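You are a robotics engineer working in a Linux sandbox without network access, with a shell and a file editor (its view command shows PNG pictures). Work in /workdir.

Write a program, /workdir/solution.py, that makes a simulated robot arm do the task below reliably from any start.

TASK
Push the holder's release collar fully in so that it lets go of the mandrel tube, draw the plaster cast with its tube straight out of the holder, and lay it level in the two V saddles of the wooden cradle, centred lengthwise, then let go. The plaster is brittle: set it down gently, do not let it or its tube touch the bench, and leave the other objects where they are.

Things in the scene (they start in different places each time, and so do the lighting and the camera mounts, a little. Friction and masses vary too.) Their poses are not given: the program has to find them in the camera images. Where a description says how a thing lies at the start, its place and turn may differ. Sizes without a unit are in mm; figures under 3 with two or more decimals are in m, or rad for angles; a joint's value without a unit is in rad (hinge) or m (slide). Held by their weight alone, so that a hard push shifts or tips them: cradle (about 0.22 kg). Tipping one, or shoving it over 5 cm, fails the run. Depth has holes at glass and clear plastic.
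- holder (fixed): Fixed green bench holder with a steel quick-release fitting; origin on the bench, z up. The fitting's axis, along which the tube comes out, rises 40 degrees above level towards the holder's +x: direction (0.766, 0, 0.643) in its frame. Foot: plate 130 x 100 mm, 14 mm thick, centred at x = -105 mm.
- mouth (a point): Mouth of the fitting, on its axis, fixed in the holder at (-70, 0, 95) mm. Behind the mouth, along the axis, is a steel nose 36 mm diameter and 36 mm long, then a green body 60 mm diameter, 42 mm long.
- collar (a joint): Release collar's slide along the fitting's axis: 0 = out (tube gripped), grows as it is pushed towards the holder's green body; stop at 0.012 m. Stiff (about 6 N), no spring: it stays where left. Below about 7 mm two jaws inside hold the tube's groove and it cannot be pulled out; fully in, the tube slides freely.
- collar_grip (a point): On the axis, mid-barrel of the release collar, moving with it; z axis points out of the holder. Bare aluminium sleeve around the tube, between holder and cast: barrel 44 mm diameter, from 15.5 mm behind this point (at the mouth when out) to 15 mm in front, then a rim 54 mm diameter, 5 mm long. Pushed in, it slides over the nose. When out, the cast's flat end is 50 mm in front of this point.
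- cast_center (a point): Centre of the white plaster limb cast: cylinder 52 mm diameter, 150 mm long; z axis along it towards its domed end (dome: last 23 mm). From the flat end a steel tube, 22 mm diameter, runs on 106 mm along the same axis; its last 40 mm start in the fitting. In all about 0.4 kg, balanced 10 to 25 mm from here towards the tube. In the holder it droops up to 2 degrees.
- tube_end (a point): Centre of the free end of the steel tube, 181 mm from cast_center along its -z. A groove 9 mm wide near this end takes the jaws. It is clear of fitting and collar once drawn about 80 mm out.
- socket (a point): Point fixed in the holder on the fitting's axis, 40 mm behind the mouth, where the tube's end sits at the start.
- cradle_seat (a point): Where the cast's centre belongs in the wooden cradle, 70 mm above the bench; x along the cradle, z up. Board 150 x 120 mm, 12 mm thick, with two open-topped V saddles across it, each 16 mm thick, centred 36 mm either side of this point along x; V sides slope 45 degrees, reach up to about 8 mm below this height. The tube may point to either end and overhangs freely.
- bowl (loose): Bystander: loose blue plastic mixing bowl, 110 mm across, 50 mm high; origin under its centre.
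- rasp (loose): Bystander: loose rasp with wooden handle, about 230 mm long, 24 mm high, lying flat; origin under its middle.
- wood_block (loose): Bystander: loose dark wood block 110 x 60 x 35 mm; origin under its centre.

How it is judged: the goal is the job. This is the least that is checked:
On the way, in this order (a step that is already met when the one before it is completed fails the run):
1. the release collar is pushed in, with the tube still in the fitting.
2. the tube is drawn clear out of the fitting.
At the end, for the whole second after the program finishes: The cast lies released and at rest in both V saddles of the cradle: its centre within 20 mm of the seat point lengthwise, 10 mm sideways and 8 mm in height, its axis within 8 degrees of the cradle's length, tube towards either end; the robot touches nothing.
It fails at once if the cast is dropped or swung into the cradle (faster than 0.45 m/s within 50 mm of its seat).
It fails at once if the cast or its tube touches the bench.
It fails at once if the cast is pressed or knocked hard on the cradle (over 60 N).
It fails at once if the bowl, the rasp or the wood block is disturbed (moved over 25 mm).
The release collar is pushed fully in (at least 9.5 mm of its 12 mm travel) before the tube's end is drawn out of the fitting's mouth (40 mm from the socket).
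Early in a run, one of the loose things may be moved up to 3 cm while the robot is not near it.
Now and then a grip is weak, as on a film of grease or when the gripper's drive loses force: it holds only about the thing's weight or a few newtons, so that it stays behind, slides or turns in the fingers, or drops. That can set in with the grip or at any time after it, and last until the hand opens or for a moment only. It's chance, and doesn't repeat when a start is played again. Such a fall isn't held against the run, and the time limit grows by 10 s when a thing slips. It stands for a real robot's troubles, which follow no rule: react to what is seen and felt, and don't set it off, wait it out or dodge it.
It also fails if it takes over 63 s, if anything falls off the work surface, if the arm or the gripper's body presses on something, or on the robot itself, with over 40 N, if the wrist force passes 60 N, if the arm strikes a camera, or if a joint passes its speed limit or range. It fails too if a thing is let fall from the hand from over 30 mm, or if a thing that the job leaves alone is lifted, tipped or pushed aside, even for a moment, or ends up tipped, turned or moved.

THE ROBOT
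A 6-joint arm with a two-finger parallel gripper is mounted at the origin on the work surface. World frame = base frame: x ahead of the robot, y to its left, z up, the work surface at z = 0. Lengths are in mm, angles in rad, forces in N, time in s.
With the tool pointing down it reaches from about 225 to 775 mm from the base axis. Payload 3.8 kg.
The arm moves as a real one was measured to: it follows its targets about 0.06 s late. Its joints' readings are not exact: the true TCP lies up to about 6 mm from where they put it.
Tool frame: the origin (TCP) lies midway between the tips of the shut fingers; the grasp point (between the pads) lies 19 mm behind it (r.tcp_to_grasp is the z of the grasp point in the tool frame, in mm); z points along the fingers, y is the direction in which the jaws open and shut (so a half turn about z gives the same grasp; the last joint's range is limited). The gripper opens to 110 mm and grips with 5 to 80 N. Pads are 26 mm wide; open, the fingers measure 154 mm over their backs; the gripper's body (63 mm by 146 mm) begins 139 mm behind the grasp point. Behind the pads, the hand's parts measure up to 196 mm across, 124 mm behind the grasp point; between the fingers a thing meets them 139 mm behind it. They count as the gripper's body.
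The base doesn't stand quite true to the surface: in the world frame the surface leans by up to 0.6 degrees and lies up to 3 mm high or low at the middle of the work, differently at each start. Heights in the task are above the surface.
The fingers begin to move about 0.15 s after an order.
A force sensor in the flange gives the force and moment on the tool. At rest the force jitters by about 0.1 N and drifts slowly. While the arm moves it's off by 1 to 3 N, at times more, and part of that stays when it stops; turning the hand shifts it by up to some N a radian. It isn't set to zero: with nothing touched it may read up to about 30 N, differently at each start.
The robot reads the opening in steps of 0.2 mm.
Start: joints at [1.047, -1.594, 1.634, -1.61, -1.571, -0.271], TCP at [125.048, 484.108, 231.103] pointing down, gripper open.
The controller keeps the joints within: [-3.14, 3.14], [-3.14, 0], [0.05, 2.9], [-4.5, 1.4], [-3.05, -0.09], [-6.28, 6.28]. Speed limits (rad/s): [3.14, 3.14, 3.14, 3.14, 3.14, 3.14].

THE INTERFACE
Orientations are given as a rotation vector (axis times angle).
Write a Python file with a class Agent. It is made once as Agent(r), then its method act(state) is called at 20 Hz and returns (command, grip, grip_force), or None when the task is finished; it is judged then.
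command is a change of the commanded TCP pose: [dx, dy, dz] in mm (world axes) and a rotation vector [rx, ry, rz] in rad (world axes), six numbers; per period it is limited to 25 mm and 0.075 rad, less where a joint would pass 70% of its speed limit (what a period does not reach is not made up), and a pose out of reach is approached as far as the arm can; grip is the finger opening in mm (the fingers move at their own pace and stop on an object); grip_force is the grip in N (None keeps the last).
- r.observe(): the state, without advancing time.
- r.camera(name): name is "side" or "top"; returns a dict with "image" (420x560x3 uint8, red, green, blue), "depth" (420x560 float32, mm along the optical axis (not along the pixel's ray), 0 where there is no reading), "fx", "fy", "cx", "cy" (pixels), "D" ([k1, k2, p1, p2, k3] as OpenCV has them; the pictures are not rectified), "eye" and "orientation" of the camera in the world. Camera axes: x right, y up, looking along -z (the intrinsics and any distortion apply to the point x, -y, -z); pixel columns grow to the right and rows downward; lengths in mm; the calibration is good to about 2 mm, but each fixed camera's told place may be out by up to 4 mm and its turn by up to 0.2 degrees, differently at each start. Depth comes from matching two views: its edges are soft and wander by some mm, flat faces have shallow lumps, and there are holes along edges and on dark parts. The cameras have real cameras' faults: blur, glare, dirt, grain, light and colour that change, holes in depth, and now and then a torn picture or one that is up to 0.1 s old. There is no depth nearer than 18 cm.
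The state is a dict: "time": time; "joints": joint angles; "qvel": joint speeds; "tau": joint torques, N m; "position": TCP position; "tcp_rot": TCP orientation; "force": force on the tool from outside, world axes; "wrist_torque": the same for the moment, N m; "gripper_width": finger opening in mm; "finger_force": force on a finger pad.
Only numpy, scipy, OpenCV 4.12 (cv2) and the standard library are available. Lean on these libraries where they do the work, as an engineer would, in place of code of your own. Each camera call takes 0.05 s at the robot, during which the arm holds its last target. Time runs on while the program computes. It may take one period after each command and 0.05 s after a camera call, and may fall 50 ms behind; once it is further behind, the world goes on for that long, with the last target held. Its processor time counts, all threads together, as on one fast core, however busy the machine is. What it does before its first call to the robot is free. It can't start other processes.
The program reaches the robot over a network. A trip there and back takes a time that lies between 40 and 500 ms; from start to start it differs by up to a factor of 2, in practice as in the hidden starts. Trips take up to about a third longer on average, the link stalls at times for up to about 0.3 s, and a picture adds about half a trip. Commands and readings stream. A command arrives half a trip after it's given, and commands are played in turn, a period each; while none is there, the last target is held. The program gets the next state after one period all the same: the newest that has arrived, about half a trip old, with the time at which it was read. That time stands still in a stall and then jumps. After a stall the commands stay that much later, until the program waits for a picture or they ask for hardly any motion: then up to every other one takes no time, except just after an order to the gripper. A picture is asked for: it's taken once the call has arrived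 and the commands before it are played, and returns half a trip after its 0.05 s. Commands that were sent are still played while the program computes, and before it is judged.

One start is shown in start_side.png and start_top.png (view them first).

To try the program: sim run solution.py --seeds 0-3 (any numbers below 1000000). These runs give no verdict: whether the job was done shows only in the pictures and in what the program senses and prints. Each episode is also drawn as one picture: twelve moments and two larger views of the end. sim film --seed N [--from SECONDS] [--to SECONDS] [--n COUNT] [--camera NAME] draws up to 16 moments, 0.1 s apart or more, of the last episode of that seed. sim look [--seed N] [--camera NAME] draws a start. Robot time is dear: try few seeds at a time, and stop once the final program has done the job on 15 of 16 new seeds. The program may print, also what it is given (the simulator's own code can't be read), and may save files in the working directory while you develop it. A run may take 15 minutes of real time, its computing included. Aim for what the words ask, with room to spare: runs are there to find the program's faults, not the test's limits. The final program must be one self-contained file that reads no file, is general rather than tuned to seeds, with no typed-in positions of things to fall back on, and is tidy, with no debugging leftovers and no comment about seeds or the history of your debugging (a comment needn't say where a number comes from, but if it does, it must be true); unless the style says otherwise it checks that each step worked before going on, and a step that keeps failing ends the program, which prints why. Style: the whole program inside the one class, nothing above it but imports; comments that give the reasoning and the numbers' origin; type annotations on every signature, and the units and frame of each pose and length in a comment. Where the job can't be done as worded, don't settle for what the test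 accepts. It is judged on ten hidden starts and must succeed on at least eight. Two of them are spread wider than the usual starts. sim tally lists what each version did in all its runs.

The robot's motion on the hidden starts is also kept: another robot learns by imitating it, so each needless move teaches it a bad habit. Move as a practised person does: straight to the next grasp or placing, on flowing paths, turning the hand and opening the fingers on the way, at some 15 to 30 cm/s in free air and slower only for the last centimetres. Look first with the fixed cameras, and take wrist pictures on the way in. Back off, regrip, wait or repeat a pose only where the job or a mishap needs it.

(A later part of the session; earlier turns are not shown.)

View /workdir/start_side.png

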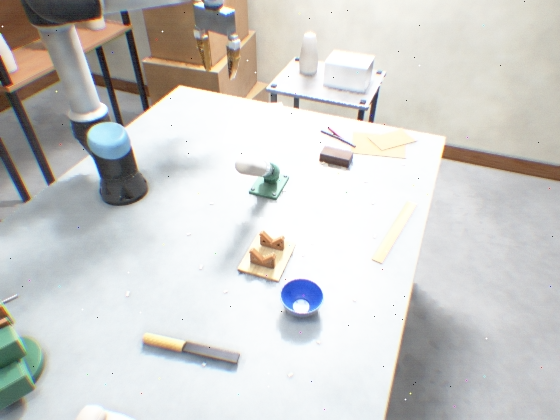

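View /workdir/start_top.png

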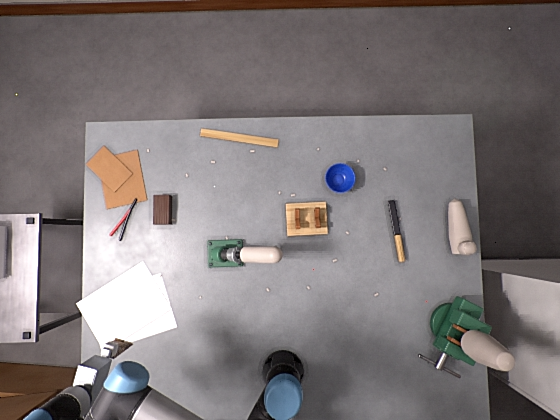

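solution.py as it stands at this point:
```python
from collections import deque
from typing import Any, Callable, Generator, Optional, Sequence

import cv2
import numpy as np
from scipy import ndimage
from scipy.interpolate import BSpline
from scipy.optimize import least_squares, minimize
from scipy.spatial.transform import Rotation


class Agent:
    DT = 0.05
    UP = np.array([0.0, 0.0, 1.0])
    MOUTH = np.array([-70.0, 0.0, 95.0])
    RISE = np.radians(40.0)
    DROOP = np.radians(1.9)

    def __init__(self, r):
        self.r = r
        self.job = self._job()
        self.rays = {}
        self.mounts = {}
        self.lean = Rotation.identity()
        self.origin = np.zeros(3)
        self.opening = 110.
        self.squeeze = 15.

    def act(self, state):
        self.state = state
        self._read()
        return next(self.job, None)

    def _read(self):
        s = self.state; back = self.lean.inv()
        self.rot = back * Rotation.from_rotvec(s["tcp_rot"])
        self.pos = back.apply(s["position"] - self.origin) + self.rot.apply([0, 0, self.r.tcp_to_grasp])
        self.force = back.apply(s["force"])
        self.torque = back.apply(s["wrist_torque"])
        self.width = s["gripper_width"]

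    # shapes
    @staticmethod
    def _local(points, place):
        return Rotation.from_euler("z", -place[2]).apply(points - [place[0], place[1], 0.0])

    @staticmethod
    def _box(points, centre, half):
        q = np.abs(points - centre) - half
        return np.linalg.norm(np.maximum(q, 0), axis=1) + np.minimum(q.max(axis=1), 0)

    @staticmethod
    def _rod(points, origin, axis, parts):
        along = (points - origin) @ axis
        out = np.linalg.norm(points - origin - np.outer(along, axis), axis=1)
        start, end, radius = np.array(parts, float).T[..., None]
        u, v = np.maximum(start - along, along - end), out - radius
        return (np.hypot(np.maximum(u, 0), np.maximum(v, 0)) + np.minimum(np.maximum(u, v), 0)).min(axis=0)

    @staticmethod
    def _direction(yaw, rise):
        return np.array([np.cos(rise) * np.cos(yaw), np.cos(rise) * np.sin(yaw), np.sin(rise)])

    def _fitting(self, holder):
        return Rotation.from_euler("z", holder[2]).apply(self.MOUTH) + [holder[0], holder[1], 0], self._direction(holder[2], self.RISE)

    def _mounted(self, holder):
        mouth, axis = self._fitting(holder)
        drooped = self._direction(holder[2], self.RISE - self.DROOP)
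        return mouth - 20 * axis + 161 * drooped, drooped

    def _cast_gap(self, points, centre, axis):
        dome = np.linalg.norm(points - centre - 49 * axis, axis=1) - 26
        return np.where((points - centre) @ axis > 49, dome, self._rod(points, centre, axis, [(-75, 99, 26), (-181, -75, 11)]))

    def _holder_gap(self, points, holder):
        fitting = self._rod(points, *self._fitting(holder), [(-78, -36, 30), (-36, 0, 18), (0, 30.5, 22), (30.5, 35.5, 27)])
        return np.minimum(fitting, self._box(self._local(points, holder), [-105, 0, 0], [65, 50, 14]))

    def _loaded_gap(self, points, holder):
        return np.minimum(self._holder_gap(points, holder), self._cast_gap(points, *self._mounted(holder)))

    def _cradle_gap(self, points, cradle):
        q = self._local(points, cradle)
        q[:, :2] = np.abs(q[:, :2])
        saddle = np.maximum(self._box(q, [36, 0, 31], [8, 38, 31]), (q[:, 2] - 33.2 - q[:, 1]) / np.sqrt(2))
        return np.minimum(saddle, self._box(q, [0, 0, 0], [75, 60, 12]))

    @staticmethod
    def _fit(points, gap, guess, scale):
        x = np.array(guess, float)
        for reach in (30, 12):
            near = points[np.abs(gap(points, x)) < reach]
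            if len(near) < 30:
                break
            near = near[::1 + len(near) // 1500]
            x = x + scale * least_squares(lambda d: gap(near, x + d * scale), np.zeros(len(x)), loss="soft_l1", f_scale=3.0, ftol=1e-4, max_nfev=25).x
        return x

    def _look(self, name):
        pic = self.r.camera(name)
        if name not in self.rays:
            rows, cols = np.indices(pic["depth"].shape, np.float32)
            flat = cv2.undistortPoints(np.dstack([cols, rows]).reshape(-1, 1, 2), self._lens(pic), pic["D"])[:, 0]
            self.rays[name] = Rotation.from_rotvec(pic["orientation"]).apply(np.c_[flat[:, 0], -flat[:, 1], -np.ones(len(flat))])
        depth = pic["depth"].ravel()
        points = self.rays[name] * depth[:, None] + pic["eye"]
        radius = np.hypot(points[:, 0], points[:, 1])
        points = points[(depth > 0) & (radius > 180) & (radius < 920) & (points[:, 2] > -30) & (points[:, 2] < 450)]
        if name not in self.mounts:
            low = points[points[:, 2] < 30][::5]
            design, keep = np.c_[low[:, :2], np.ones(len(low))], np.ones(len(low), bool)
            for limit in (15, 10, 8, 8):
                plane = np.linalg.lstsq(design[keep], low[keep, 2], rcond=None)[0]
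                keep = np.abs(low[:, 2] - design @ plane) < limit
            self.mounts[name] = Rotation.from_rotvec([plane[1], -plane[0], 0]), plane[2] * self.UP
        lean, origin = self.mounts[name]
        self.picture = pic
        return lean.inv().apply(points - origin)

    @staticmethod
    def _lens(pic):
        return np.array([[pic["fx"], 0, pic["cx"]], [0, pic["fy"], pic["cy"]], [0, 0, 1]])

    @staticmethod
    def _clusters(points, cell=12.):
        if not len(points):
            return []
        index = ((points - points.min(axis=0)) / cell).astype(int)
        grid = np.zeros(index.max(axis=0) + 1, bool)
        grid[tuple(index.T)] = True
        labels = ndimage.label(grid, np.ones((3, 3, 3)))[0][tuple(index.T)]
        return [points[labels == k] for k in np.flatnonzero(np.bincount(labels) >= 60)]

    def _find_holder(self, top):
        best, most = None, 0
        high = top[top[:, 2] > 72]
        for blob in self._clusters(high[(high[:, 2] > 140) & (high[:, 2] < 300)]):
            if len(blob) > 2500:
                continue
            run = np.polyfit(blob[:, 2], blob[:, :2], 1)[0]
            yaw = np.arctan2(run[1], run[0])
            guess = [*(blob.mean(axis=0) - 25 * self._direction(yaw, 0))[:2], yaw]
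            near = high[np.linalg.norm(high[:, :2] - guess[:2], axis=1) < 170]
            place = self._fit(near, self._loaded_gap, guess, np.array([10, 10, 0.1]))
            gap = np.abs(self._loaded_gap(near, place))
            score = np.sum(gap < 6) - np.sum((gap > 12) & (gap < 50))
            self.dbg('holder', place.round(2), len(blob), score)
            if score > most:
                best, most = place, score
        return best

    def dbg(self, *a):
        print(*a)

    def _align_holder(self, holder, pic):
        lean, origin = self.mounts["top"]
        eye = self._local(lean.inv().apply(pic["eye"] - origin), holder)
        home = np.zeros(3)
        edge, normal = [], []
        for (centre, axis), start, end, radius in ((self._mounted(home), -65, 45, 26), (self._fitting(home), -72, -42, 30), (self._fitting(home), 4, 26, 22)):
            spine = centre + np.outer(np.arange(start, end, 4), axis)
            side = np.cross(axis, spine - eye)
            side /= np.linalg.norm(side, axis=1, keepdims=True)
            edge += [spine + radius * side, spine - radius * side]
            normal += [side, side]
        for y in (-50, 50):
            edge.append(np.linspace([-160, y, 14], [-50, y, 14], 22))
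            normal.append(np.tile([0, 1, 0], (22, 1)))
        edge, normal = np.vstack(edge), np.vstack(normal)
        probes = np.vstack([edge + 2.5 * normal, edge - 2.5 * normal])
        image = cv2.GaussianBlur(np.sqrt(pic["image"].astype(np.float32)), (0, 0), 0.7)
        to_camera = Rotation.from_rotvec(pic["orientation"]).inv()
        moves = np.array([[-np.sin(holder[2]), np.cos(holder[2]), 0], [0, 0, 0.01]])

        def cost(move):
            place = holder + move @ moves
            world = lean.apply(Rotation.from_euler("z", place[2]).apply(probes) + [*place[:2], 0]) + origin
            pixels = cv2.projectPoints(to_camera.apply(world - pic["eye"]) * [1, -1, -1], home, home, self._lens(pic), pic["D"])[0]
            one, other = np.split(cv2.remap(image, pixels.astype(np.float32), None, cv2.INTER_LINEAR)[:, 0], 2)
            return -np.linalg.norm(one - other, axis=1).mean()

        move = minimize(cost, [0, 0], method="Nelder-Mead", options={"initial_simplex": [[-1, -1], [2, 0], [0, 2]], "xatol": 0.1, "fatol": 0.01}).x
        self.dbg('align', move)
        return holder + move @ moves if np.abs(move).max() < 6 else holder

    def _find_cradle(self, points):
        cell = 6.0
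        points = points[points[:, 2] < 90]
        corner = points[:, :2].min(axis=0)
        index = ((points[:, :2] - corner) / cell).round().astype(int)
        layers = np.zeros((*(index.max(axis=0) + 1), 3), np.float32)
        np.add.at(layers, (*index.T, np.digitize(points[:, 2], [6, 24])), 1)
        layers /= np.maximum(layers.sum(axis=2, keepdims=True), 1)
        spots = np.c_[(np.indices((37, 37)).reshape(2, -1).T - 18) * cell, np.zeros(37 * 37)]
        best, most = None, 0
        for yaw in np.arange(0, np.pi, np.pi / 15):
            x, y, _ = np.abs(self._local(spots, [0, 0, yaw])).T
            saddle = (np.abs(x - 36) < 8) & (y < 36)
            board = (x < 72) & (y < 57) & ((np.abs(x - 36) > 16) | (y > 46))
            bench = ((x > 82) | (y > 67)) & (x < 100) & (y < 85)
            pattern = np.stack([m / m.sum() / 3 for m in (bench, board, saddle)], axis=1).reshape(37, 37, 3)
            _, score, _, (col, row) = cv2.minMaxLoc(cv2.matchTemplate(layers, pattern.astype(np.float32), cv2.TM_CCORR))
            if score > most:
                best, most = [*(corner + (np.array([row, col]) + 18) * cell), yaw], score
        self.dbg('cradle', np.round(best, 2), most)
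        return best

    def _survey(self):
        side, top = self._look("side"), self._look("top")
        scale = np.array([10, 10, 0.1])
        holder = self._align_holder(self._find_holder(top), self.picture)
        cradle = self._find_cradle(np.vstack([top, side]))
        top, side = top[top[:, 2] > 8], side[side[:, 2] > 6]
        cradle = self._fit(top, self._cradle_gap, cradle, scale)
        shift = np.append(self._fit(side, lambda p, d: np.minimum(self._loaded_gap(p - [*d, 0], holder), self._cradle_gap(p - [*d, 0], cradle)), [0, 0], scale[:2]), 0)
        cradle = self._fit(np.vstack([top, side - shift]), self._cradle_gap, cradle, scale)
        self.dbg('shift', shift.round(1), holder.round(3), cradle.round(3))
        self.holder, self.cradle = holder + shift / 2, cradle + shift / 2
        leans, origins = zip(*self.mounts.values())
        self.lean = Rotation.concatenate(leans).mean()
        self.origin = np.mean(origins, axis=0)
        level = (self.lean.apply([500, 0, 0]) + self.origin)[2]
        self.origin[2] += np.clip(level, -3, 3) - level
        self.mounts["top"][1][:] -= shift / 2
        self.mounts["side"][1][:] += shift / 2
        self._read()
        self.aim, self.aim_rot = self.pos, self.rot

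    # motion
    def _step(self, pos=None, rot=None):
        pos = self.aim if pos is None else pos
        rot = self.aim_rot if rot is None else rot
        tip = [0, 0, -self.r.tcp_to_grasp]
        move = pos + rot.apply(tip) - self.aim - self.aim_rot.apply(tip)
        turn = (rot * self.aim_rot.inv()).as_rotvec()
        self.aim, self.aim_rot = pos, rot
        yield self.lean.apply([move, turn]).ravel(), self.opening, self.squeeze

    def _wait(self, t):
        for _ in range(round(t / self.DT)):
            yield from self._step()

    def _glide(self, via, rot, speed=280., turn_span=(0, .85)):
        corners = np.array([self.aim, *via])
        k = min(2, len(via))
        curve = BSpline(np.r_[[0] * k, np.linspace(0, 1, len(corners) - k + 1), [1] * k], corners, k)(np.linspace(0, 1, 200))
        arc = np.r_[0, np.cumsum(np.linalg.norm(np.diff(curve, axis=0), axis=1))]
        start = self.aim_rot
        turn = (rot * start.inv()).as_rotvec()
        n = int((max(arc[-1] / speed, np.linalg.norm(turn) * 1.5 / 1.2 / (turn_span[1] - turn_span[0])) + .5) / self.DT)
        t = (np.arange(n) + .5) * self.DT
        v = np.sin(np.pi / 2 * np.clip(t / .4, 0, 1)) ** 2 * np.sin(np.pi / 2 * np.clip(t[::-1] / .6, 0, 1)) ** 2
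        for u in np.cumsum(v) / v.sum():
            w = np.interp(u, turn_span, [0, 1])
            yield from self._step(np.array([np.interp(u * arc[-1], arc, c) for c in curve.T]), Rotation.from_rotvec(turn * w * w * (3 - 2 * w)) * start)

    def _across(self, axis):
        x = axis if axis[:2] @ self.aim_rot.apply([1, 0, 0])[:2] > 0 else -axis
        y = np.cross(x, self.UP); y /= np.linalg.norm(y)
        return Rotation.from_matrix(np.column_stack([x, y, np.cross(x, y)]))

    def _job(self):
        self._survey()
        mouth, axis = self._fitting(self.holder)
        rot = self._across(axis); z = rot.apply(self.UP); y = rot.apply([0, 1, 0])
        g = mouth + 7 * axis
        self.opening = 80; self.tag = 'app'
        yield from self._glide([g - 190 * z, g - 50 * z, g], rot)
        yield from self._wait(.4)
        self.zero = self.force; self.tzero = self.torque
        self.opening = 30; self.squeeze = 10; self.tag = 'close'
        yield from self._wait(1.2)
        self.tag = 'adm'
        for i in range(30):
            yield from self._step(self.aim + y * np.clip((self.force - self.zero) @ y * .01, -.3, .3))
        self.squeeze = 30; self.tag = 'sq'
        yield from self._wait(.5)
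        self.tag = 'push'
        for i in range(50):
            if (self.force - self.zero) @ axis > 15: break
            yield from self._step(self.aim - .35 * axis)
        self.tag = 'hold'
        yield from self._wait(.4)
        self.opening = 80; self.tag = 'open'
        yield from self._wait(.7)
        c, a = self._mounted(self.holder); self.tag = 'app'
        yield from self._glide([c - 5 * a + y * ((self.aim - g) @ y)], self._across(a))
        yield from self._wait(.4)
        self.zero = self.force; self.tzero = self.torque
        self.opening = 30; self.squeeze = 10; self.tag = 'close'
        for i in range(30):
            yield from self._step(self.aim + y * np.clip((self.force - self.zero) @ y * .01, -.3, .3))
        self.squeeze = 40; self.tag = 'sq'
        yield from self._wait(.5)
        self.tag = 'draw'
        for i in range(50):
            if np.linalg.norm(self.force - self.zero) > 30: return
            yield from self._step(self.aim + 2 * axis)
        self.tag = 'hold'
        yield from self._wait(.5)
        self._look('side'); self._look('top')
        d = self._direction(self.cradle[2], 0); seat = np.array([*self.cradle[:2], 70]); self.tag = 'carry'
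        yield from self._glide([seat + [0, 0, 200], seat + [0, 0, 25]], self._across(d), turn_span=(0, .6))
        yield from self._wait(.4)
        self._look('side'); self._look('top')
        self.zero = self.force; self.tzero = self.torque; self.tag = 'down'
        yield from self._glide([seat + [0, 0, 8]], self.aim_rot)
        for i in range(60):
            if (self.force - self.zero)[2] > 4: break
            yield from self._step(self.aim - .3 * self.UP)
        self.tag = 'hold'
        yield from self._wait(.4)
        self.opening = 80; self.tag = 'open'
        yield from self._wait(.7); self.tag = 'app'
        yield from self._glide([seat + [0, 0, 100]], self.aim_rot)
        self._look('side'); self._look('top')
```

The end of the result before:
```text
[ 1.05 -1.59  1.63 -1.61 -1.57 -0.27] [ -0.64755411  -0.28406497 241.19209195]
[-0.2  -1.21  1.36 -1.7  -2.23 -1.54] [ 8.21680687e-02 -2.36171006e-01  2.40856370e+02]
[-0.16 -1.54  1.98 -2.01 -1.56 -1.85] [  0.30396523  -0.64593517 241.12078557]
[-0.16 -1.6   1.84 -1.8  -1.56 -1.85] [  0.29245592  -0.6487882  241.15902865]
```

```bash
cd /workdir; cat > solution.py <<'E'
from itertools import product
from typing import Any, Callable, Iterator, Optional, Sequence

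import cv2
import numpy as np
from scipy import ndimage
from scipy.interpolate import BSpline
from scipy.optimize import least_squares, minimize
from scipy.spatial import KDTree
from scipy.spatial.transform import Rotation


class Agent:
    """Pushes the release collar in, draws the cast out and lays it in the cradle.

    Things are found by fitting their stated shapes to depth points, which the changing light
    does not affect. The hand stays square to the cast's axis, so it pinches and pushes the
    collar, slides up the axis to the cast, draws, and is upright when the cast is level.

    Units are mm, rad, N and s. Unless a comment says otherwise, everything is in the bench
    frame: the world frame, leaned and raised a little so that the bench is z = 0.
    """

    Place = np.ndarray  # [x, y, yaw] of a thing that stands on the bench
    Pose = np.ndarray  # [x, y, z, yaw, rise]: grasp point and tool x (jaws level), or cast centre and axis
    Gap = Callable[[np.ndarray, np.ndarray], np.ndarray]  # (points, pose) -> signed distances to a shape, mm
    Order = tuple[np.ndarray, float, float]  # what act returns
    Steps = Iterator[Order]  # a stretch of the job, one order a period

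    class Mishap(Exception):
        """A step did not work, but may if it is tried again."""

    class Failure(Exception):
        """The job cannot be finished."""

    PERIOD = 0.05  # s
    UP = np.array([0.0, 0.0, 1.0])

    # From the task's description.
    MOUTH = np.array([-70.0, 0.0, 95.0])  # mm, holder frame
    RISE = np.radians(40.0)  # of the fitting's axis
    DROOP = np.radians(1.9)  # "up to 2 degrees": the cast's weight takes up nearly all of it
    COLLAR_TRAVEL = 12.0  # mm along the axis
    SEAT_HEIGHT = 70.0  # mm above the bench

    # The 26 mm pads cover 17 mm of the collar's barrel here, and miss its rim by 13 mm.
    COLLAR_GRASP = 4.0  # mm in front of the mouth
    # Within the 10 to 25 mm where the cast balances, yet the pads fit between the saddles.
    CAST_GRASP = 12.0  # mm from the cast's centre towards the tube
    # The saddles are 56 mm apart, which leaves the pads 15 mm each way; 6 mm are kept spare.
    PAD_PLAY = 9.0  # mm from the seat, along the cradle
    DRAW = 100.0  # mm along the axis; the tube is clear after 80
    HOVER = 30.0  # mm above the seat: the cast's underside is then 12 mm over the saddles' tips
    OPEN = 80.0  # mm between the fingers: 13 mm to spare each side of the collar's rim
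    SHUT = 20.0  # mm: less than any part that is gripped
    SOFT, FIRM = 10.0, 40.0  # N: grip while centring, and while pushing or carrying
    SPEED, TURN_SPEED = 280.0, 1.3  # mm/s and rad/s in free air
    CREEP = 5.0  # mm/s: contact is felt about 0.3 s late and the arm gives about 1 mm per 10 N

    def __init__(self, r: Any) -> None:
        self.r = r
        self.rays: dict[str, np.ndarray] = {}  # per camera: pixel rays at unit depth, world axes
        self.frames: dict[str, tuple[Rotation, np.ndarray]] = {}  # per camera: bench frame in its world
        self.pictures: dict[str, dict] = {}  # per camera: the latest picture
        self.lean, self.origin = Rotation.identity(), np.zeros(3)  # bench frame in the arm's world
        self.opening, self.squeeze = self.OPEN, self.SOFT
        self.held: Optional[Agent.Pose] = None  # the cast in the tool frame, while it is gripped
        self.job = self._job()

    def act(self, state: dict) -> Optional[Order]:
        self._sense(state)
        try:
            return next(self.job, None)
        except (self.Failure, self.Mishap) as why:
            print(f"Stopped: {why}")
            return None

    def _sense(self, state: dict) -> None:
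        """Takes the hand's pose, the wrist force and the opening from a world-frame state."""
        rot = self.lean.inv() * Rotation.from_rotvec(state["tcp_rot"])
        tcp = self.lean.inv().apply(state["position"] - self.origin)
        self.hand = self._pose(tcp + rot.apply(self.r.tcp_to_grasp * self.UP), rot.apply([1, 0, 0]))
        self.force = self.lean.inv().apply(state["force"])
        self.width = state["gripper_width"]

    # ------------------------------------------------------------------ the job

    def _job(self) -> Steps:
        """After a mishap the cast is looked for and taken up again from wherever it is."""
        self._survey()
        yield from self._release_collar()
        cast = self._mounted(self.holder)
        for _ in range(4):
            try:
                yield from self._take(cast)
                yield from self._lay_down()
            except self.Mishap as why:
                print(f"Mishap: {why}")
            cast = yield from self._let_go()
            if self._is_seated(cast):
                print("The cast lies in the cradle.")
                return
        raise self.Failure("the cast is not in the cradle after four tries")

    def _release_collar(self) -> Steps:
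        """Pinches the collar and pushes until its stop is felt after the full travel."""
        mouth = self._mouth(self.holder)
        axis = self._axis(mouth)
        pushed = 0.0  # mm along the axis, over all tries
        for attempt in range(3):
            grasp = self._square_to(self._moved(mouth, self.COLLAR_GRASP * axis))
            yield from self._follow(self._path(grasp) if attempt else self._route(grasp))
            yield from self._close_on(44.0)
            start = self.hand[:3]
            # 1.5 mm more than the travel presses on the stop with about 15 N.
            yield from self._follow(self._path(self._moved(self.aim, -(self.COLLAR_TRAVEL + 1.5) * axis), speed=40))
            # Twice the collar's own 6 N is the stop; 9 mm too far without it, the pads are sliding.
            while (self.force - self.rest) @ axis < 12 and (start - self.aim[:3]) @ axis < self.COLLAR_TRAVEL + 9:
                yield self._order(self._moved(self.aim, -0.5 * self.CREEP * self.PERIOD * axis))
            yield from self._settle()
            pushed += (start - self.hand[:3]) @ axis
            done = (self.force - self.rest) @ axis > 11 and pushed > self.COLLAR_TRAVEL - 0.5
            yield from self._open()
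            if done:
                return
            print(f"Mishap: the collar's stop was not felt where it should be ({pushed:.0f} mm pushed)")
        raise self.Failure("the release collar does not go fully in")

    def _take(self, cast: Pose) -> Steps:
        """Grips the cast near its balance point and frees it from what carries it."""
        grasp = self._square_to(self._moved(cast, -self.CAST_GRASP * self._axis(cast)))
        grasp[2] = max(grasp[2], 29.0)  # the fingertips, 19 mm lower, stay 10 mm off the bench
        mouth = self._mouth(self.holder)
        tube_end = self._relative(self._moved(cast, -181 * self._axis(cast))[:3], mouth)
        in_holder = tube_end[0] < 30 and np.linalg.norm(tube_end) < 60 and self._axis(cast) @ self._axis(mouth) > 0.95
        astride = np.linalg.norm(self._relative(self.aim[:3], grasp)[1:]) < 15
        yield from self._follow(self._path(grasp) if astride else self._route(grasp))
        yield from self._close_on(52.0)
        self._note_held(cast)
        if in_holder:
            drawn = np.clip(tube_end[0] + 40, 0, 60)  # mm; the socket is 40 mm behind the mouth
            yield from self._draw(self._axis(mouth), self.DRAW - drawn)
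        else:
            yield from self._follow(self._path(self._moved(self.aim, self.HOVER * self.UP)))
        self._inspect()
        if in_holder and self._holder_gap(self._spine(self._carried(self.aim))[0], self.holder).min() < 5:
            print("Mishap: the cast slid in the fingers, its tube is not clear yet")
            yield from self._draw(self._axis(mouth), 45.0)
            self._inspect()

    def _draw(self, axis: np.ndarray, length: float) -> Steps:
        """Pulls length mm along the fitting's axis, giving way to forces across it."""
        give = np.zeros(3)  # mm
        # The slow start lets a tube that is still held be felt before the pull grows large.
        for pose in self._path(self._moved(self.aim, length * axis), speed=120, ramp=1.2):
            load = self.force - self.rest
            if load @ axis < -25:
                raise self.Mishap("the tube is stuck in the fitting")
            across = load - (load @ axis) * axis
            if np.linalg.norm(across) > 7:  # N: more than the cast's weight and the sensor's error
                give += 0.012 * across
            yield self._order(self._moved(pose, give))

    def _lay_down(self) -> Steps:
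        """Carries the cast over the saddles, checks it there, and lowers it until they bear it."""
        for _ in range(4):
            hover = self._moved(self._seating(), self.HOVER * self.UP)
            near = np.linalg.norm(hover[:2] - self.aim[:2]) < 15 and self._axis(hover) @ self._axis(self.aim) > 0.98
            yield from self._follow(self._path(hover) if near else self._route(hover))
            self._inspect()
            seat = self._seating()
            if np.linalg.norm(seat[:2] - self.aim[:2]) > 35 or self._axis(seat) @ self._axis(self.aim) < np.cos(0.12):
                print("Mishap: the cast is not lined up with the cradle")
                continue
            # The creep begins 4 mm up, twice the error of the cameras' measure of the cast.
            for pose in self._path(self._moved(seat, 4 * self.UP), [seat[:3] + 25 * self.UP], speed=100):
                if (self.force - self.rest)[2] > 8:
                    break
                yield self._order(pose)
            while (self.force - self.rest)[2] < 3.5 and self.aim[2] > seat[2] - 8:
                yield self._order(self._moved(self.aim, -self.CREEP * self.PERIOD * self.UP))
            if self.hand[2] < seat[2] + 7:  # a fingertip on a saddle would stop the hand 11 mm up
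                return
            print("Mishap: the hand was stopped above the seat")
        raise self.Failure("the cast cannot be lowered into the saddles")

    def _seating(self) -> Pose:
        """The hand's pose that seats the held cast: the lesser turn, unless the holder is in the tube's way."""
        options = []
        for yaw in (self.cradle[2], self.cradle[2] + np.pi):
            seat = np.array([*self.cradle[:2], self.SEAT_HEIGHT, yaw, 0.0])
            x, y, z = self._axis(self.held)  # tool frame
            hand = np.array([0, 0, 0, yaw + np.arctan2(y, np.sign(x) * np.hypot(x, z)), np.arctan(z / x)])
            hand[:3] = seat[:3] - self._basis(hand) @ self.held[:3]
            pads = (hand[:3] + self.pad_shift * self._axis(hand) - seat[:3]) @ self._axis(seat)
            hand[:3] += (np.clip(pads, -self.PAD_PLAY, self.PAD_PLAY) - pads) * self._axis(seat)
            options.append((max(12 - self._clearance([hand]), 0) + abs(self._wrap(hand[3] - self.aim[3])), hand))
        return min(options, key=lambda option: option[0])[1]

    def _let_go(self) -> Steps:
        """Opens, backs the fingers off the cast, and returns where the cameras then see it."""
        expected = self._mounted(self.holder) if self.held is None else self._carried(self.hand)
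        yield from self._open()
        yield from self._follow(self._path(self._moved(self.aim, -75 * self._basis(self.aim)[:, 2])))
        for _ in range(3):
            cast = self._find_cast(expected)
            if cast is not None:
                return cast
            # The arm may hide it: swing aside about the base, above everything on the bench.
            aside = Rotation.from_euler("z", 0.35).apply([*self.aim[:2], 300.0])
            yield from self._follow(self._path(np.array([*aside, self.aim[3], 0]), [[*self.aim[:2], 300.0]]))
        raise self.Failure("the cast cannot be seen")

    def _is_seated(self, cast: Pose) -> bool:
        """Holds the cast to three quarters of the task's tolerances."""
        seat = np.array([*self.cradle[:2], self.SEAT_HEIGHT, self.cradle[2], 0.0])
        near = np.all(np.abs(self._relative(cast[:3], seat)) < [15, 7.5, 6])
        return bool(near and abs(self._axis(cast) @ self._axis(seat)) > np.cos(np.radians(6)))

    # ------------------------------------------------------------------ moving and gripping

    def _order(self, pose: Pose) -> Order:
        """One period's world-frame order that takes the hand's target to pose."""
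        if self.held is not None and self.width < 44:  # mm; the pads read about 49 on the cast
            raise self.Mishap("the cast slipped out of the fingers")
        old, new = self._basis(self.aim), self._basis(pose)
        move = pose[:3] - self.aim[:3] - self.r.tcp_to_grasp * (new - old)[:, 2]
        turn = Rotation.from_matrix(new @ old.T).as_rotvec()
        self.aim = pose
        return self.lean.apply([move, turn]).ravel(), self.opening, self.squeeze

    def _follow(self, path: np.ndarray) -> Steps:
        """Plays a path, one pose a period, and stops well short of the 60 N wrist limit."""
        for pose in path:
            if np.linalg.norm(self.force - self.rest) > 35:
                raise self.Mishap("the hand ran into something")
            yield self._order(pose)

    def _settle(self) -> Steps:
        """Holds until the readings, which lag the orders, show the hand at rest by its target."""
        for _ in range(20):
            before = self.hand[:3]
            yield self._order(self.aim)
            if 0 < np.linalg.norm(self.hand[:3] - before) < 0.3 and np.linalg.norm(self.aim[:3] - before) < 4:
                return

    def _path(self, goal: Pose, via: Sequence = (), speed: float = SPEED, ramp: float = 0.4) -> np.ndarray:
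        """Poses, one a period, along a spline that rounds the via points; the turn is made on the way."""
        corners = np.array([self.aim[:3], *via, goal[:3]])
        degree = min(2, len(corners) - 1)
        knots = np.pad(np.linspace(0, 1, len(corners) - degree + 1), degree, mode="edge")
        curve = BSpline(knots, corners, degree)(np.linspace(0, 1, 200))
        arc = np.r_[0, np.cumsum(np.linalg.norm(np.diff(curve, axis=0), axis=1))]
        turn = self._wrap(goal[3:] - self.aim[3:])
        braking, turned_by = 0.6, 0.85  # s, and share of the path
        cruise = max(arc[-1] / speed, 1.2 * np.linalg.norm(turn) / turned_by / self.TURN_SPEED)
        times = np.arange(self.PERIOD / 2, cruise + (ramp + braking) / 2, self.PERIOD)
        pace = (np.sin(np.pi / 2 * np.minimum([times / ramp, times[::-1] / braking], 1)) ** 2).prod(axis=0)
        share = np.cumsum(pace) / pace.sum()
        turning = np.cumsum(pace * np.interp(share, [0.7 * turned_by, turned_by], [1, 0]))
        positions = [np.interp(share * arc[-1], arc, coordinate) for coordinate in curve.T]
        return np.column_stack([*positions, self.aim[3:] + np.outer(turning / turning[-1], turn)])

    def _route(self, goal: Pose) -> np.ndarray:
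        """The lowest arc to goal that stays clear; an empty hand arrives along its fingers, the cast from above."""
        if self.held is None:
            back = -self._basis(goal)[:, 2]
            run_in = np.clip((self.aim[:3] - goal[:3]) @ back, 70, 150)  # mm
            gate, last = goal[:3] + run_in * back, [goal[:3] + 50 * back]
        else:
            gate, last = goal[:3] + 30 * self.UP, []
        options = []
        for lift in (0, 40, 80, 120, 160):  # mm
            rise = min(lift, max(gate[2] + lift - self.aim[2], lift / 3))
            first = [self.aim[:3] + rise * self.UP] if lift else []
            path = self._path(goal, [*first, gate + lift * self.UP, *last])
            # The ends are where they must be; in between, 25 mm or as much as the ends have will do.
            wanted = min(25.0, self._clearance(path[[0, -1]]) - 3)
            options.append((self._clearance(path[::2]), path))
            if options[-1][0] >= wanted:
                break
        return max(options, key=lambda option: option[0])[1]

    def _clearance(self, hands: Sequence[Pose]) -> float:
        """The least gap (mm) between the held cast, or else the open fingers, and what stands on the bench."""
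        if self.held is None:
            fingers = np.array([[0, side * (52 - z / 6), z] for side in (-1, 1) for z in range(-140, 20, 30)])  # tool frame
            points = np.vstack([hand[:3] + fingers @ self._basis(hand).T for hand in hands])
            return self._loaded_gap(points, self.holder).min() - 13
        points, radii = map(np.concatenate, zip(*(self._spine(self._carried(hand)) for hand in hands)))
        # The bystanders are 50 mm high at most and the saddles 62 mm; the cast is let down past that only at the seat.
        away = np.linalg.norm(np.array(hands)[:, :2] - self.cradle[:2], axis=1) > 45
        low = np.where(np.repeat(away, len(points) // len(hands)), points[:, 2] - 62, np.inf)
        return (np.minimum(self._holder_gap(points, self.holder), low) - radii).min()

    def _close_on(self, diameter: float) -> Steps:
        """Closes softly, centres the hand on the part by feel, and only then grips firmly."""
        self.opening, self.squeeze = self.SHUT, self.SOFT
        jaw, start = self._basis(self.aim)[:, 1], self.aim
        closed = diameter - 1.7  # mm: the pads give that much at the soft grip
        for _ in range(50):
            if self.width > self.OPEN - 5:  # nothing is touched yet
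                self.rest = self.force
            push = (self.force - self.rest) @ jaw
            if self.width < closed + 1 and abs(push) < 5:
                break
            step = 0.0
            if abs(push) > 3:
                # A finger that touches alone stalls at twice the offset. Aiming from the position
                # read together with the force keeps the link's delay from causing overshoot.
                offset = push / 20 + np.sign(push) * 0.45 * np.clip(self.width - closed, 0, 20)
                step = np.clip((self.hand[:3] - self.aim[:3]) @ jaw + offset, -1, 1)
            yield self._order(self._moved(self.aim, step * jaw))
        # The shift is the arm's error against the cameras, so later targets take it into account.
        self.origin = self.origin + self.lean.apply(self.aim[:3] - start[:3])
        self.aim, self.squeeze = start, self.FIRM
        yield self._order(self.aim)
        if not closed - 4 < self.width < closed + 12:
            raise self.Mishap(f"the fingers closed to {self.width:.0f} mm on a {diameter:.0f} mm part")

    def _open(self) -> Steps:
        """Eases off whatever the hand presses on, so that it does not spring, and opens."""
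        self.held, self.opening, self.squeeze = None, self.OPEN, self.SOFT
        relief = np.clip(self.hand[:3] - self.aim[:3], -3, 3) / 2 * (np.linalg.norm(self.force - self.rest) > 3)
        for period in range(30):
            yield self._order(self._moved(self.aim, relief * (period < 2)))
            if self.width > 56:  # mm: past every gripped part, and fully open before the next order is played
                return
        raise self.Failure("the fingers do not open")

    # ------------------------------------------------------------------ seeing

    def _survey(self) -> None:
        """Finds holder and cradle, and makes the two cameras and the arm share one bench frame."""
        side, top = self._look("side"), self._look("top")
        for _ in range(3):
            holder, cradle = self._find_holder(top), self._find_cradle(np.vstack([top, side]))
            if holder is not None and cradle is not None:
                break
            side, top = self._look("side"), self._look("top")
        else:
            raise self.Failure("the holder with its cast, or the cradle, cannot be seen")
        holder = self._align_holder(holder)
        top, side = top[top[:, 2] > 8], side[side[:, 2] > 8]
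        cradle = self._fit(top, self._cradle_gap, cradle)

        def both_gap(points: np.ndarray, offset: np.ndarray) -> np.ndarray:
            points = points - [*offset, 0]
            return np.minimum(self._loaded_gap(points, holder), self._cradle_gap(points, cradle))

        # The cameras' mounting errors are independent, so midway between them is the best estimate.
        half = np.append(self._fit(side, both_gap, np.zeros(2)), 0) / 2
        self.holder, self.cradle = holder + half, cradle + half
        self.frames["top"][1][:] -= half
        self.frames["side"][1][:] += half
        seen = np.vstack([top + half, side - half])
        self.scenery = seen[self._loaded_gap(seen, self.holder) > 30]
        leans, origins = zip(*self.frames.values())
        self.lean, self.origin = Rotation.concatenate(leans).mean(), np.mean(origins, axis=0)
        level = (self.lean.apply([*holder[:2], 0]) + self.origin)[2]
        self.origin[2] += np.clip(level, -3, 3) - level  # the bench is known to lie within 3 mm of z = 0
        self._sense(self.r.observe())
        self.aim, self.rest = self.hand, self.force

    def _look(self, name: str) -> np.ndarray:
        """One camera's depth points around the arm's reach. Its first picture fixes where it sees the bench."""
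        picture = self.pictures[name] = self.r.camera(name)
        if name not in self.rays:
            pixels = np.dstack(np.indices(picture["depth"].shape, np.float32)[::-1]).reshape(-1, 1, 2)
            x, y = cv2.undistortPoints(pixels, self._lens(picture), picture["D"])[:, 0].T
            self.rays[name] = Rotation.from_rotvec(picture["orientation"]).apply(np.c_[x, -y, -np.ones(len(x))])
        depth = picture["depth"].ravel()
        points = self.rays[name] * depth[:, None] + picture["eye"]  # world frame
        radius = np.hypot(points[:, 0], points[:, 1])
        points = points[(depth > 0) & (radius > 180) & (radius < 920) & (points[:, 2] > -30) & (points[:, 2] < 480)]
        if name not in self.frames:
            low = points[points[:, 2] < 30][::5]
            design, keep = np.c_[low[:, :2], np.ones(len(low))], np.ones(len(low), bool)
            for limit in (15, 10, 8, 8):  # mm, down to twice the depth noise
                plane = np.linalg.lstsq(design[keep], low[keep, 2], rcond=None)[0]
                keep = np.abs(low[:, 2] - design @ plane) < limit
            self.frames[name] = Rotation.from_rotvec([plane[1], -plane[0], 0]), plane[2] * self.UP
        lean, origin = self.frames[name]
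        return (points - origin) @ lean.as_matrix()

    def _look_both(self) -> np.ndarray:
        """Both cameras' points. The arm has come to rest by then, so its readings are renewed too."""
        points = np.vstack([self._look("side"), self._look("top")])
        self._sense(self.r.observe())
        self.rest = self.force
        if np.linalg.norm(self.hand[:3] - self.aim[:3]) > 3:  # mm: the controller cut an order short
            self.aim = self.hand
        return points

    def _find_holder(self, top: np.ndarray) -> Optional[Place]:
        """Tries the holder's shape on all that reaches the mounted cast's height; look-alikes do not fit it."""
        high = top[top[:, 2] > 72]  # mm: above the cradle
        best, most = None, 200  # about 800 points lie on the true one
        for blob in self._clusters(high[(high[:, 2] > 140) & (high[:, 2] < 300)]):
            run = np.polyfit(blob[:, 2], blob[:, :2], 1)[0]  # the way in which it rises
            guess = np.array([*(blob[:, :2].mean(axis=0) - 25 * run / np.linalg.norm(run)), np.arctan2(run[1], run[0])])
            near = high[np.linalg.norm(high[:, :2] - guess[:2], axis=1) < 170]
            place = self._fit(near, self._loaded_gap, guess)
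            gap = np.abs(self._loaded_gap(near, place))
            score = np.sum(gap < 6) - np.sum((gap > 12) & (gap < 50))
            if score > most:
                best, most = place, score
        return best

    def _align_holder(self, holder: Place) -> Place:
        """Lines the holder's long edges up with the top colour picture: depth leaves a degree or two of yaw open."""
        picture, (lean, origin) = self.pictures["top"], self.frames["top"]
        home = np.zeros(3)
        eye = self._local(lean.inv().apply(picture["eye"] - origin), holder)
        # Edge points and their normals in the holder frame: the foot, then cast, body and collar.
        edges = [np.linspace([-160, y, 14], [-50, y, 14], 22) for y in (-50, 50)]
        normals = [np.tile([0, 1, 0], (44, 1))]
        mouth = self._mouth(home)
        for part, start, end, radius in ((self._mounted(home), -65, 45, 26), (mouth, -72, -42, 30), (mouth, 4, 26, 22)):
            line = part[:3] + np.outer(np.arange(start, end, 4), self._axis(part))
            side = np.cross(self._axis(part), line - eye)
            side /= np.linalg.norm(side, axis=1, keepdims=True)
            edges += [line + radius * side, line - radius * side]
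            normals += [side, side]
        probes = np.vstack([np.vstack(edges) + reach * np.vstack(normals) for reach in (-2.5, 2.5)])
        image = cv2.GaussianBlur(np.sqrt(picture["image"].astype(np.float32)), (0, 0), 0.7)
        to_camera = Rotation.from_rotvec(picture["orientation"]).inv()
        units = np.array([[-np.sin(holder[2]), np.cos(holder[2]), 0], [0, 0, 0.01]])  # 1 mm sideways; 0.01 rad

        def flatness(move: np.ndarray) -> float:
            place = holder + move @ units
            world = lean.apply(Rotation.from_euler("z", place[2]).apply(probes) + [*place[:2], 0]) + origin
            ahead = to_camera.apply(world - picture["eye"]) * [1, -1, -1]
            pixels = cv2.projectPoints(ahead, home, home, self._lens(picture), picture["D"])[0]
            one, other = np.split(cv2.remap(image, pixels.astype(np.float32), None, cv2.INTER_LINEAR)[:, 0], 2)
            return -np.linalg.norm(one - other, axis=1).mean()

        search = {"initial_simplex": [[-1, -1], [2, 0], [0, 2]], "xatol": 0.1, "fatol": 0.01}
        move = minimize(flatness, np.zeros(2), method="Nelder-Mead", options=search).x
        return holder + move @ units if np.all(np.abs(move) < [4, 7]) else holder  # more than that is a bad picture

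    def _find_cradle(self, points: np.ndarray) -> Optional[Place]:
        """Matches the cradle's plan (bench, board, two saddles) against a map of those three heights."""
        cell, half = 6.0, 18  # mm per cell; cells from the pattern's middle to its rim
        points = points[points[:, 2] < 90]
        corner = points[:, :2].min(axis=0)
        index = ((points[:, :2] - corner) / cell).round().astype(int)
        layers = np.zeros((*(index.max(axis=0) + 1), 3), np.float32)
        np.add.at(layers, (*index.T, np.digitize(points[:, 2], [6, 24])), 1)
        layers /= np.maximum(layers.sum(axis=2, keepdims=True), 1)
        spots = cell * np.mgrid[-half:half + 1, -half:half + 1, :1].reshape(3, -1).T
        best, most = None, 0.6  # a perfect match scores 1, bare bench a third
        for yaw in np.arange(0, np.pi, np.pi / 16):
            x, y, _ = np.abs(self._local(spots, np.array([0, 0, yaw]))).T
            bench = ((x > 82) | (y > 67)) & (x < 100) & (y < 85)
            board = (x < 72) & (y < 57) & ((np.abs(x - 36) > 16) | (y > 46))
            saddles = (np.abs(x - 36) < 8) & (y < 36)
            pattern = np.float32([mask / mask.sum() / 3 for mask in (bench, board, saddles)]).T
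            match = cv2.matchTemplate(layers, pattern.reshape(2 * half + 1, -1, 3), cv2.TM_CCORR)
            _, score, _, (column, row) = cv2.minMaxLoc(match)
            if score > most:
                best, most = np.array([*(corner + cell * np.add([row, column], half)), yaw]), score
        return best

    def _track_cradle(self, points: np.ndarray, cast: Pose) -> None:
        """Measures the cradle again, since it is loose and may have been shifted by 30 mm."""
        points = points[(np.linalg.norm(points[:, :2] - self.cradle[:2], axis=1) < 140) & (points[:, 2] < 66)]
        points = points[self._cast_gap(points, cast) > 10]
        shifts = [self.cradle + [x, y, 0] for x, y in product(range(-32, 33, 8), repeat=2)]
        guess = self._best(points, lambda p, place: np.minimum(self._cradle_gap(p, place), p[:, 2]), shifts)
        place = self._fit(points[points[:, 2] > 8], self._cradle_gap, guess)
        if self._support(points[points[:, 2] > 24], self._cradle_gap, place) > 80:  # else the saddles are hidden
            self.cradle = place

    def _inspect(self) -> None:
        """Measures how the cast really lies in the hand, where the pads are, and where the cradle is now."""
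        points = self._look_both()
        tool = self._relative(points, self.hand)
        # The body's broad faces, 25 mm off its middle, show the arm's own error along the tool's x.
        face = tool[(np.abs(tool[:, 2] + 175) < 22) & (np.abs(tool[:, 1]) < 60) & (np.abs(np.abs(tool[:, 0]) - 25) < 15), 0]
        self.pad_shift = np.median(face - 25 * np.sign(face)) if len(face) > 100 else 0.0  # mm
        near = points[(np.linalg.norm(tool, axis=1) < 240) & (np.abs(tool[:, 1]) < 40) & ~self._on_hand(points)]
        near = self._off_fixtures(near)
        # Between flat pads the cast can only have slid along itself or swung about the jaws' line.
        guesses = []
        for slide, swing in product(range(-60, 31, 15), np.radians(range(-96, 97, 12))):
            turn = Rotation.from_rotvec(swing * self._basis(self.hand)[:, 1])
            cast = self._carried(self.hand)
            centre = cast[:3] + slide * self._axis(cast) - self.hand[:3]
            guesses.append(self._pose(self.hand[:3] + turn.apply(centre), turn.apply(self._axis(cast))))
        cast = self._fit(near, self._cast_gap, self._best(near, self._cast_gap, guesses))
        if self.width < 44 or self._support(near, self._cast_gap, cast) < 100:
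            raise self.Mishap("the cast is not in the fingers")
        self._note_held(cast)
        self._track_cradle(points, cast)

    def _find_cast(self, expected: Pose) -> Optional[Pose]:
        """The released cast: where it is expected, back in the holder, or whatever is new on the bench."""
        points = self._look_both()
        free = self._off_fixtures(points[~self._on_hand(points)])
        cast = self._fit(free, self._cast_gap, expected)
        if not (self._is_seated(cast) and self._support(free, self._cast_gap, cast) > 250):
            low = free[free[:, 2] < 130]
            guesses = [expected, self._mounted(self.holder)]
            for blob in self._clusters(low[KDTree(self.scenery).query(low, distance_upper_bound=12)[0] > 12]):
                middle = blob.mean(axis=0)
                length = np.linalg.svd(blob - middle, full_matrices=False)[2][0]
                guesses += [self._pose(middle - 15 * self.UP + 15 * way * length, way * length) for way in (-1, 1)]
            fits = [self._fit(free, self._cast_gap, guess) for guess in guesses]
            cast = max(fits, key=lambda fit: self._support(free, self._cast_gap, fit))
        if self._support(free, self._cast_gap, cast) < 250:
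            return None
        self._track_cradle(points, cast)
        return cast

    def _on_hand(self, points: np.ndarray) -> np.ndarray:
        """Which points may belong to the fingers or the gripper's body."""
        x, y, z = self._relative(points, self.hand).T
        fingers = (np.abs(x) < 25) & (np.abs(y) > self.width / 2 - 7) & (z < 28)
        return (fingers | ((np.abs(x) < 50) & (z < -115))) & (np.abs(y) < 105)

    def _off_fixtures(self, points: np.ndarray) -> np.ndarray:
        """The points that are not on bench, cradle or holder."""
        points = points[points[:, 2] > 18]
        return points[(self._cradle_gap(points, self.cradle) > 8) & (self._holder_gap(points, self.holder) > 8)]

    @staticmethod
    def _lens(picture: dict) -> np.ndarray:
        return np.array([[picture["fx"], 0, picture["cx"]], [0, picture["fy"], picture["cy"]], [0, 0, 1]])

    @staticmethod
    def _clusters(points: np.ndarray) -> list[np.ndarray]:
        """Groups of 60 points or more that hang together on a 12 mm grid."""
        if not len(points):
            return []
        index = ((points - points.min(axis=0)) / 12).astype(int)
        grid = np.zeros(index.max(axis=0) + 1, bool)
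        grid[tuple(index.T)] = True
        labels = ndimage.label(grid, np.ones((3, 3, 3)))[0][tuple(index.T)]
        return [points[labels == label] for label in np.flatnonzero(np.bincount(labels) >= 60)]

    @staticmethod
    def _support(points: np.ndarray, gap: Gap, pose: np.ndarray) -> float:
        """About how many points lie on the shape, within the depth noise."""
        return np.exp(-(gap(points, pose) / 6) ** 2).sum()

    def _best(self, points: np.ndarray, gap: Gap, guesses: Sequence[np.ndarray]) -> np.ndarray:
        """The guess that a thinned set of the points supports best."""
        few = points[::1 + len(points) // 700]
        return max(guesses, key=lambda guess: self._support(few, gap, guess))

    @staticmethod
    def _fit(points: np.ndarray, gap: Gap, pose: np.ndarray) -> np.ndarray:
        """Refines a pose on the points near its shape; the soft loss discounts smeared edges."""
        for reach in (25, 12):  # mm
            near = points[np.abs(gap(points, pose)) < reach]
            if len(near) < 30:
                break
            near = near[::1 + len(near) // 1500]
            pose = pose + least_squares(lambda change: gap(near, pose + change), np.zeros(len(pose)), loss="soft_l1",
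                                        f_scale=3.0, x_scale={2: 10, 3: [10, 10, 0.1], 5: [10, 10, 10, 0.1, 0.1]}[len(pose)],
                                        ftol=1e-4, max_nfev=25).x
        return pose

    # ------------------------------------------------------------------ shapes (sizes in mm, from the task)

    def _mouth(self, holder: Place) -> Pose:
        """The fitting's mouth, with its axis pointing out."""
        return np.array([*(Rotation.from_euler("z", holder[2]).apply(self.MOUTH) + [*holder[:2], 0]), holder[2], self.RISE])

    def _mounted(self, holder: Place) -> Pose:
        """The cast in the holder: it droops about the middle of the 40 mm of tube that are inside."""
        mouth = self._mouth(holder)
        cast = mouth - [0, 0, 0, 0, self.DROOP]
        return self._moved(cast, 161 * self._axis(cast) - 20 * self._axis(mouth))

    def _spine(self, cast: Pose) -> tuple[np.ndarray, np.ndarray]:
        """Centres and radii of balls that cover the tube and the cast."""
        along = np.linspace(-175, 49, 15)
        return cast[:3] + np.outer(along, self._axis(cast)), np.where(along < -75, 12.0, 27.0)

    def _cast_gap(self, points: np.ndarray, cast: Pose) -> np.ndarray:
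        from_dome = self._relative(points, cast) - [49, 0, 0]
        shaft = self._rod_gap(points, cast, [(-75, 99, 26), (-181, -75, 11)])
        return np.where(from_dome[:, 0] > 0, np.linalg.norm(from_dome, axis=1) - 26, shaft)

    def _holder_gap(self, points: np.ndarray, holder: Place) -> np.ndarray:
        parts = [(-78, -36, 30), (-36, 0, 18), (0, 30.5, 22), (30.5, 35.5, 27)]  # body, nose, barrel, rim
        foot = self._box_gap(self._local(points, holder), [-105, 0, 0], [65, 50, 14])
        return np.minimum(self._rod_gap(points, self._mouth(holder), parts), foot)

    def _loaded_gap(self, points: np.ndarray, holder: Place) -> np.ndarray:
        return np.minimum(self._holder_gap(points, holder), self._cast_gap(points, self._mounted(holder)))

    def _cradle_gap(self, points: np.ndarray, cradle: Place) -> np.ndarray:
        folded = self._local(points, cradle)
        folded[:, :2] = np.abs(folded[:, :2])
        notch = (folded[:, 2] - self.SEAT_HEIGHT - folded[:, 1]) / np.sqrt(2) + 26  # the V touches the seated cast
        saddles = np.maximum(self._box_gap(folded, [36, 0, 31], [8, 38, 31]), notch)  # 76 mm wide in the depth pictures
        return np.minimum(saddles, self._box_gap(folded, [0, 0, 0], [75, 60, 12]))

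    def _rod_gap(self, points: np.ndarray, pose: Pose, parts: Sequence[tuple[float, float, float]]) -> np.ndarray:
        """Signed distance to cylinders (start, end, radius) on the pose's axis."""
        x, y, z = self._relative(points, pose).T
        start, end, radius = np.array(parts).T[..., None]
        along, out = np.maximum(start - x, x - end), np.hypot(y, z) - radius
        return (np.hypot(np.maximum(along, 0), np.maximum(out, 0)) + np.minimum(np.maximum(along, out), 0)).min(axis=0)

    @staticmethod
    def _box_gap(points: np.ndarray, centre: Sequence[float], half: Sequence[float]) -> np.ndarray:
        beyond = np.abs(points - centre) - half
        return np.linalg.norm(np.maximum(beyond, 0), axis=1) + np.minimum(beyond.max(axis=1), 0)

    # ------------------------------------------------------------------ poses

    @staticmethod
    def _basis(pose: Pose) -> np.ndarray:
        """The pose's frame as columns: x along its axis, y level, z on the downward side."""
        (cy, cr), (sy, sr) = np.cos(pose[3:]), np.sin(pose[3:])
        return np.array([[cr * cy, sy, sr * cy], [cr * sy, -cy, sr * sy], [sr, 0, -cr]])

    def _axis(self, pose: Pose) -> np.ndarray:
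        return self._basis(pose)[:, 0]

    @staticmethod
    def _pose(position: np.ndarray, axis: np.ndarray) -> Pose:
        return np.array([*position, np.arctan2(axis[1], axis[0]), np.arctan2(axis[2], np.hypot(*axis[:2]))])

    @staticmethod
    def _moved(pose: Pose, shift: np.ndarray) -> Pose:
        return pose + [*shift, 0, 0]

    @staticmethod
    def _wrap(angle: np.ndarray) -> np.ndarray:
        return (angle + np.pi) % (2 * np.pi) - np.pi

    def _relative(self, points: np.ndarray, pose: Pose) -> np.ndarray:
        """Bench-frame points in the pose's frame."""
        return (points - pose[:3]) @ self._basis(pose)

    @staticmethod
    def _local(points: np.ndarray, place: Place) -> np.ndarray:
        """Bench-frame points in the frame (z up) of a thing that stands at place."""
        return (points - [*place[:2], 0]) @ Rotation.from_euler("z", place[2]).as_matrix()

    def _square_to(self, part: Pose) -> Pose:
        """Of the two hand poses that grip across the part's axis, the one that needs the lesser turn."""
        if np.cos(part[3] - self.aim[3]) >= 0:
            return part
        return np.array([*part[:3], part[3] + np.pi, -part[4]])

    def _note_held(self, cast: Pose) -> None:
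        self.held = self._pose(self._relative(cast[:3], self.hand), self._axis(cast) @ self._basis(self.hand))

    def _carried(self, hand: Pose) -> Pose:
        """Where the held cast is when the hand is at that pose."""
        basis = self._basis(hand)
        return self._pose(hand[:3] + basis @ self.held[:3], basis @ self._axis(self.held))
E
cat > tail.py <<'E'

import pickle
Base=Agent
class Agent(Base):
    def __init__(s,r):
        s.pics=[];s.log=[];s.rest=np.zeros(3);s.t=0;s.pk={}
        class P:
            tcp_to_grasp=r.tcp_to_grasp
            observe=staticmethod(r.observe)
            @staticmethod
            def camera(n):
                c=r.camera(n);s.pics.append((n,c,r.observe()));return c
        super().__init__(P)
    def _inspect(s):
        c=s.cradle;super()._inspect()
        print('%.1f insp held'%s.t,(s.held*[1,1,1,57.3,57.3]).round(1).tolist(),'pad %.1f'%s.pad_shift,'dcradle',((s.cradle-c)*[1,1,57.3]).round(1).tolist())
    def _find_cast(s,e):
        c=s.cradle;k=super()._find_cast(e)
        if k is None: print('not found');return k
        seat=np.array([*s.cradle[:2],70,s.cradle[2],0])
        print('%.1f found'%s.t,s._relative(k[:3],seat).round(1).tolist(),'yaw %.1f rise %.1f'%(np.degrees(s._wrap(2*(k[3]-seat[3]))/2),np.degrees(k[4])),'exp z %.1f'%e[2],'dcradle',((s.cradle-c)*[1,1,57.3]).round(1).tolist());return k
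    def fault(s,o,tag): return o
    def act(s,st):
        s.t=st['time'];o=super().act(st)
        g=s.job;tag=[]
        while g is not None: tag.append(g.gi_code.co_name[1:6]);g=g.gi_yieldfrom
        tag='.'.join(tag[1:]);b=s._basis(s.hand);f=lambda v,k=1:' '.join('%6.*f'%(k,x) for x in v)
        s.pk[tag]=max(s.pk.get(tag,0),round(np.linalg.norm(s.force-s.rest)))
        s.log.append('%5.2f %-12s p %s | e %s | F %s | T %s | w %5.1f ff %4.1f'%(st['time'],tag,f(s.hand*[1,1,1,57.3,57.3]),f((s.aim-s.hand)[:3]@b),f((s.force-s.rest)@b),f(st['wrist_torque']@b,2),s.width,st['finger_force']))
        if o is None:
            n='data/r_%d'%(abs(s.pics[0][1]['eye'][0])*100%10000);print(n,'origin',s.origin.round(1),{k:v for k,v in s.pk.items() if v>9})
            open(n+'.txt','w').write('\n'.join(s.log));pickle.dump(s.pics,open(n+'.pkl','wb'))
            return o
        return s.fault(o,tag)
E
cat solution.py tail.py > dev.py; sim run dev.py --seeds 0-3
```

```text
seed 0: ran (17.65 s, 0.51 s of it while the program computed)
  peaks (forces smoothed over 0.04 s; joint_speed as a share of its limit): {'wrist_N': 16.33, 'joint_speed': 0.27}
  printed:
    9.8 insp held [11.0, -0.5, 1.1, 0.1, 0.5] pad -3.1 dcradle [3.7, -17.5, -3.2]
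    12.2 insp held [12.7, 1.3, 1.8, -0.2, 0.3] pad 1.4 dcradle [-2.2, -0.8, 5.5]
    15.6 found [-2.4, 3.4, 1.8] yaw -1.2 rise 1.1 exp z 70.9 dcradle [-1.1, 0.2, -1.7]
    The cast lies in the cradle.
    data/r_967 origin [-0.3  0.1  4.3] {'relea': 12, 'relea.settl': 13, 'relea.open': 17}
seed 1: ran (16.72 s, 0.38 s of it while the program computed)
  peaks (forces smoothed over 0.04 s; joint_speed as a share of its limit): {'wrist_N': 21.2, 'joint_speed': 0.28}
  printed:
    9.3 insp held [8.5, -2.3, 0.8, 0.3, 0.8] pad -5.0 dcradle [21.3, -10.3, 0.6]
    11.4 insp held [13.0, -1.8, 4.4, 1.4, -0.6] pad -0.5 dcradle [-2.3, -0.1, 1.2]
    14.8 found [-2.5, 1.6, 0.9] yaw -2.9 rise 0.9 exp z 69.7 dcradle [-0.5, -0.8, 2.6]
    The cast lies in the cradle.
    data/r_1647 origin [ 5.1 -0.3  4.5] {'relea.close': 28, 'relea': 12, 'relea.settl': 13, 'relea.open': 16, 'take.close': 13, 'take.draw': 11}
seed 2: ran (25.59 s, 0.61 s of it while the program computed)
  peaks (forces smoothed over 0.04 s; joint_speed as a share of its limit): {'wrist_N': 15.45, 'joint_speed': 0.54}
  printed:
    8.9 insp held [9.5, -0.9, 1.4, -1.5, 1.0] pad -1.8 dcradle [17.8, 9.0, 2.0]
    13.1 insp held [10.4, 2.1, -0.2, 0.4, -0.7] pad -0.5 dcradle [-1.0, -1.7, 2.0]
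    16.6 found [4.2, 1.5, 0.7] yaw -6.7 rise 0.3 exp z 70.0 dcradle [-1.5, -1.5, 6.0]
    19.0 insp held [12.0, 1.7, -1.6, -0.1, -0.6] pad -0.4 dcradle [5.0, 1.9, -0.4]
    20.3 insp held [10.0, 3.6, -0.6, 1.2, -0.5] pad -1.6 dcradle [-4.1, 0.9, -3.7]
    23.7 found [5.5, 2.6, -0.9] yaw -4.5 rise 2.0 exp z 70.1 dcradle [-4.1, -0.8, 5.3]
    The cast lies in the cradle.
    data/r_313 origin [-1.2 -0.1 -1.2] {'relea.close': 12, 'relea': 12, 'relea.settl': 13, 'relea.open': 16, 'take.draw': 10, 'let_g.open': 14}
seed 3: ran (16.91 s, 0.52 s of it while the program computed)
  peaks (forces smoothed over 0.04 s; joint_speed as a share of its limit): {'wrist_N': 17.2, 'joint_speed': 0.28}
  printed:
    9.1 insp held [10.3, 0.0, -0.4, -0.2, 0.0] pad -3.5 dcradle [17.2, -8.1, 0.0]
    11.4 insp held [12.6, -0.9, 3.0, 1.4, 0.6] pad -0.2 dcradle [-0.6, 0.1, 2.5]
    14.8 found [-3.4, 4.3, 1.3] yaw -1.3 rise 1.2 exp z 70.2 dcradle [-4.2, -0.7, 1.7]
    The cast lies in the cradle.
    data/r_8033 origin [ 1.3 -0.5 -8.2] {'relea.close': 29, 'relea': 13, 'relea.settl': 15, 'relea.open': 17}
seed 0 drawn, picture: /workdir/pics/film_13_0.png
seed 1 drawn, picture: /workdir/pics/film_13_1.png
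seed 2 drawn, picture: /workdir/pics/film_13_2.png
seed 3 drawn, picture: /workdir/pics/film_13_3.png
4 run
```

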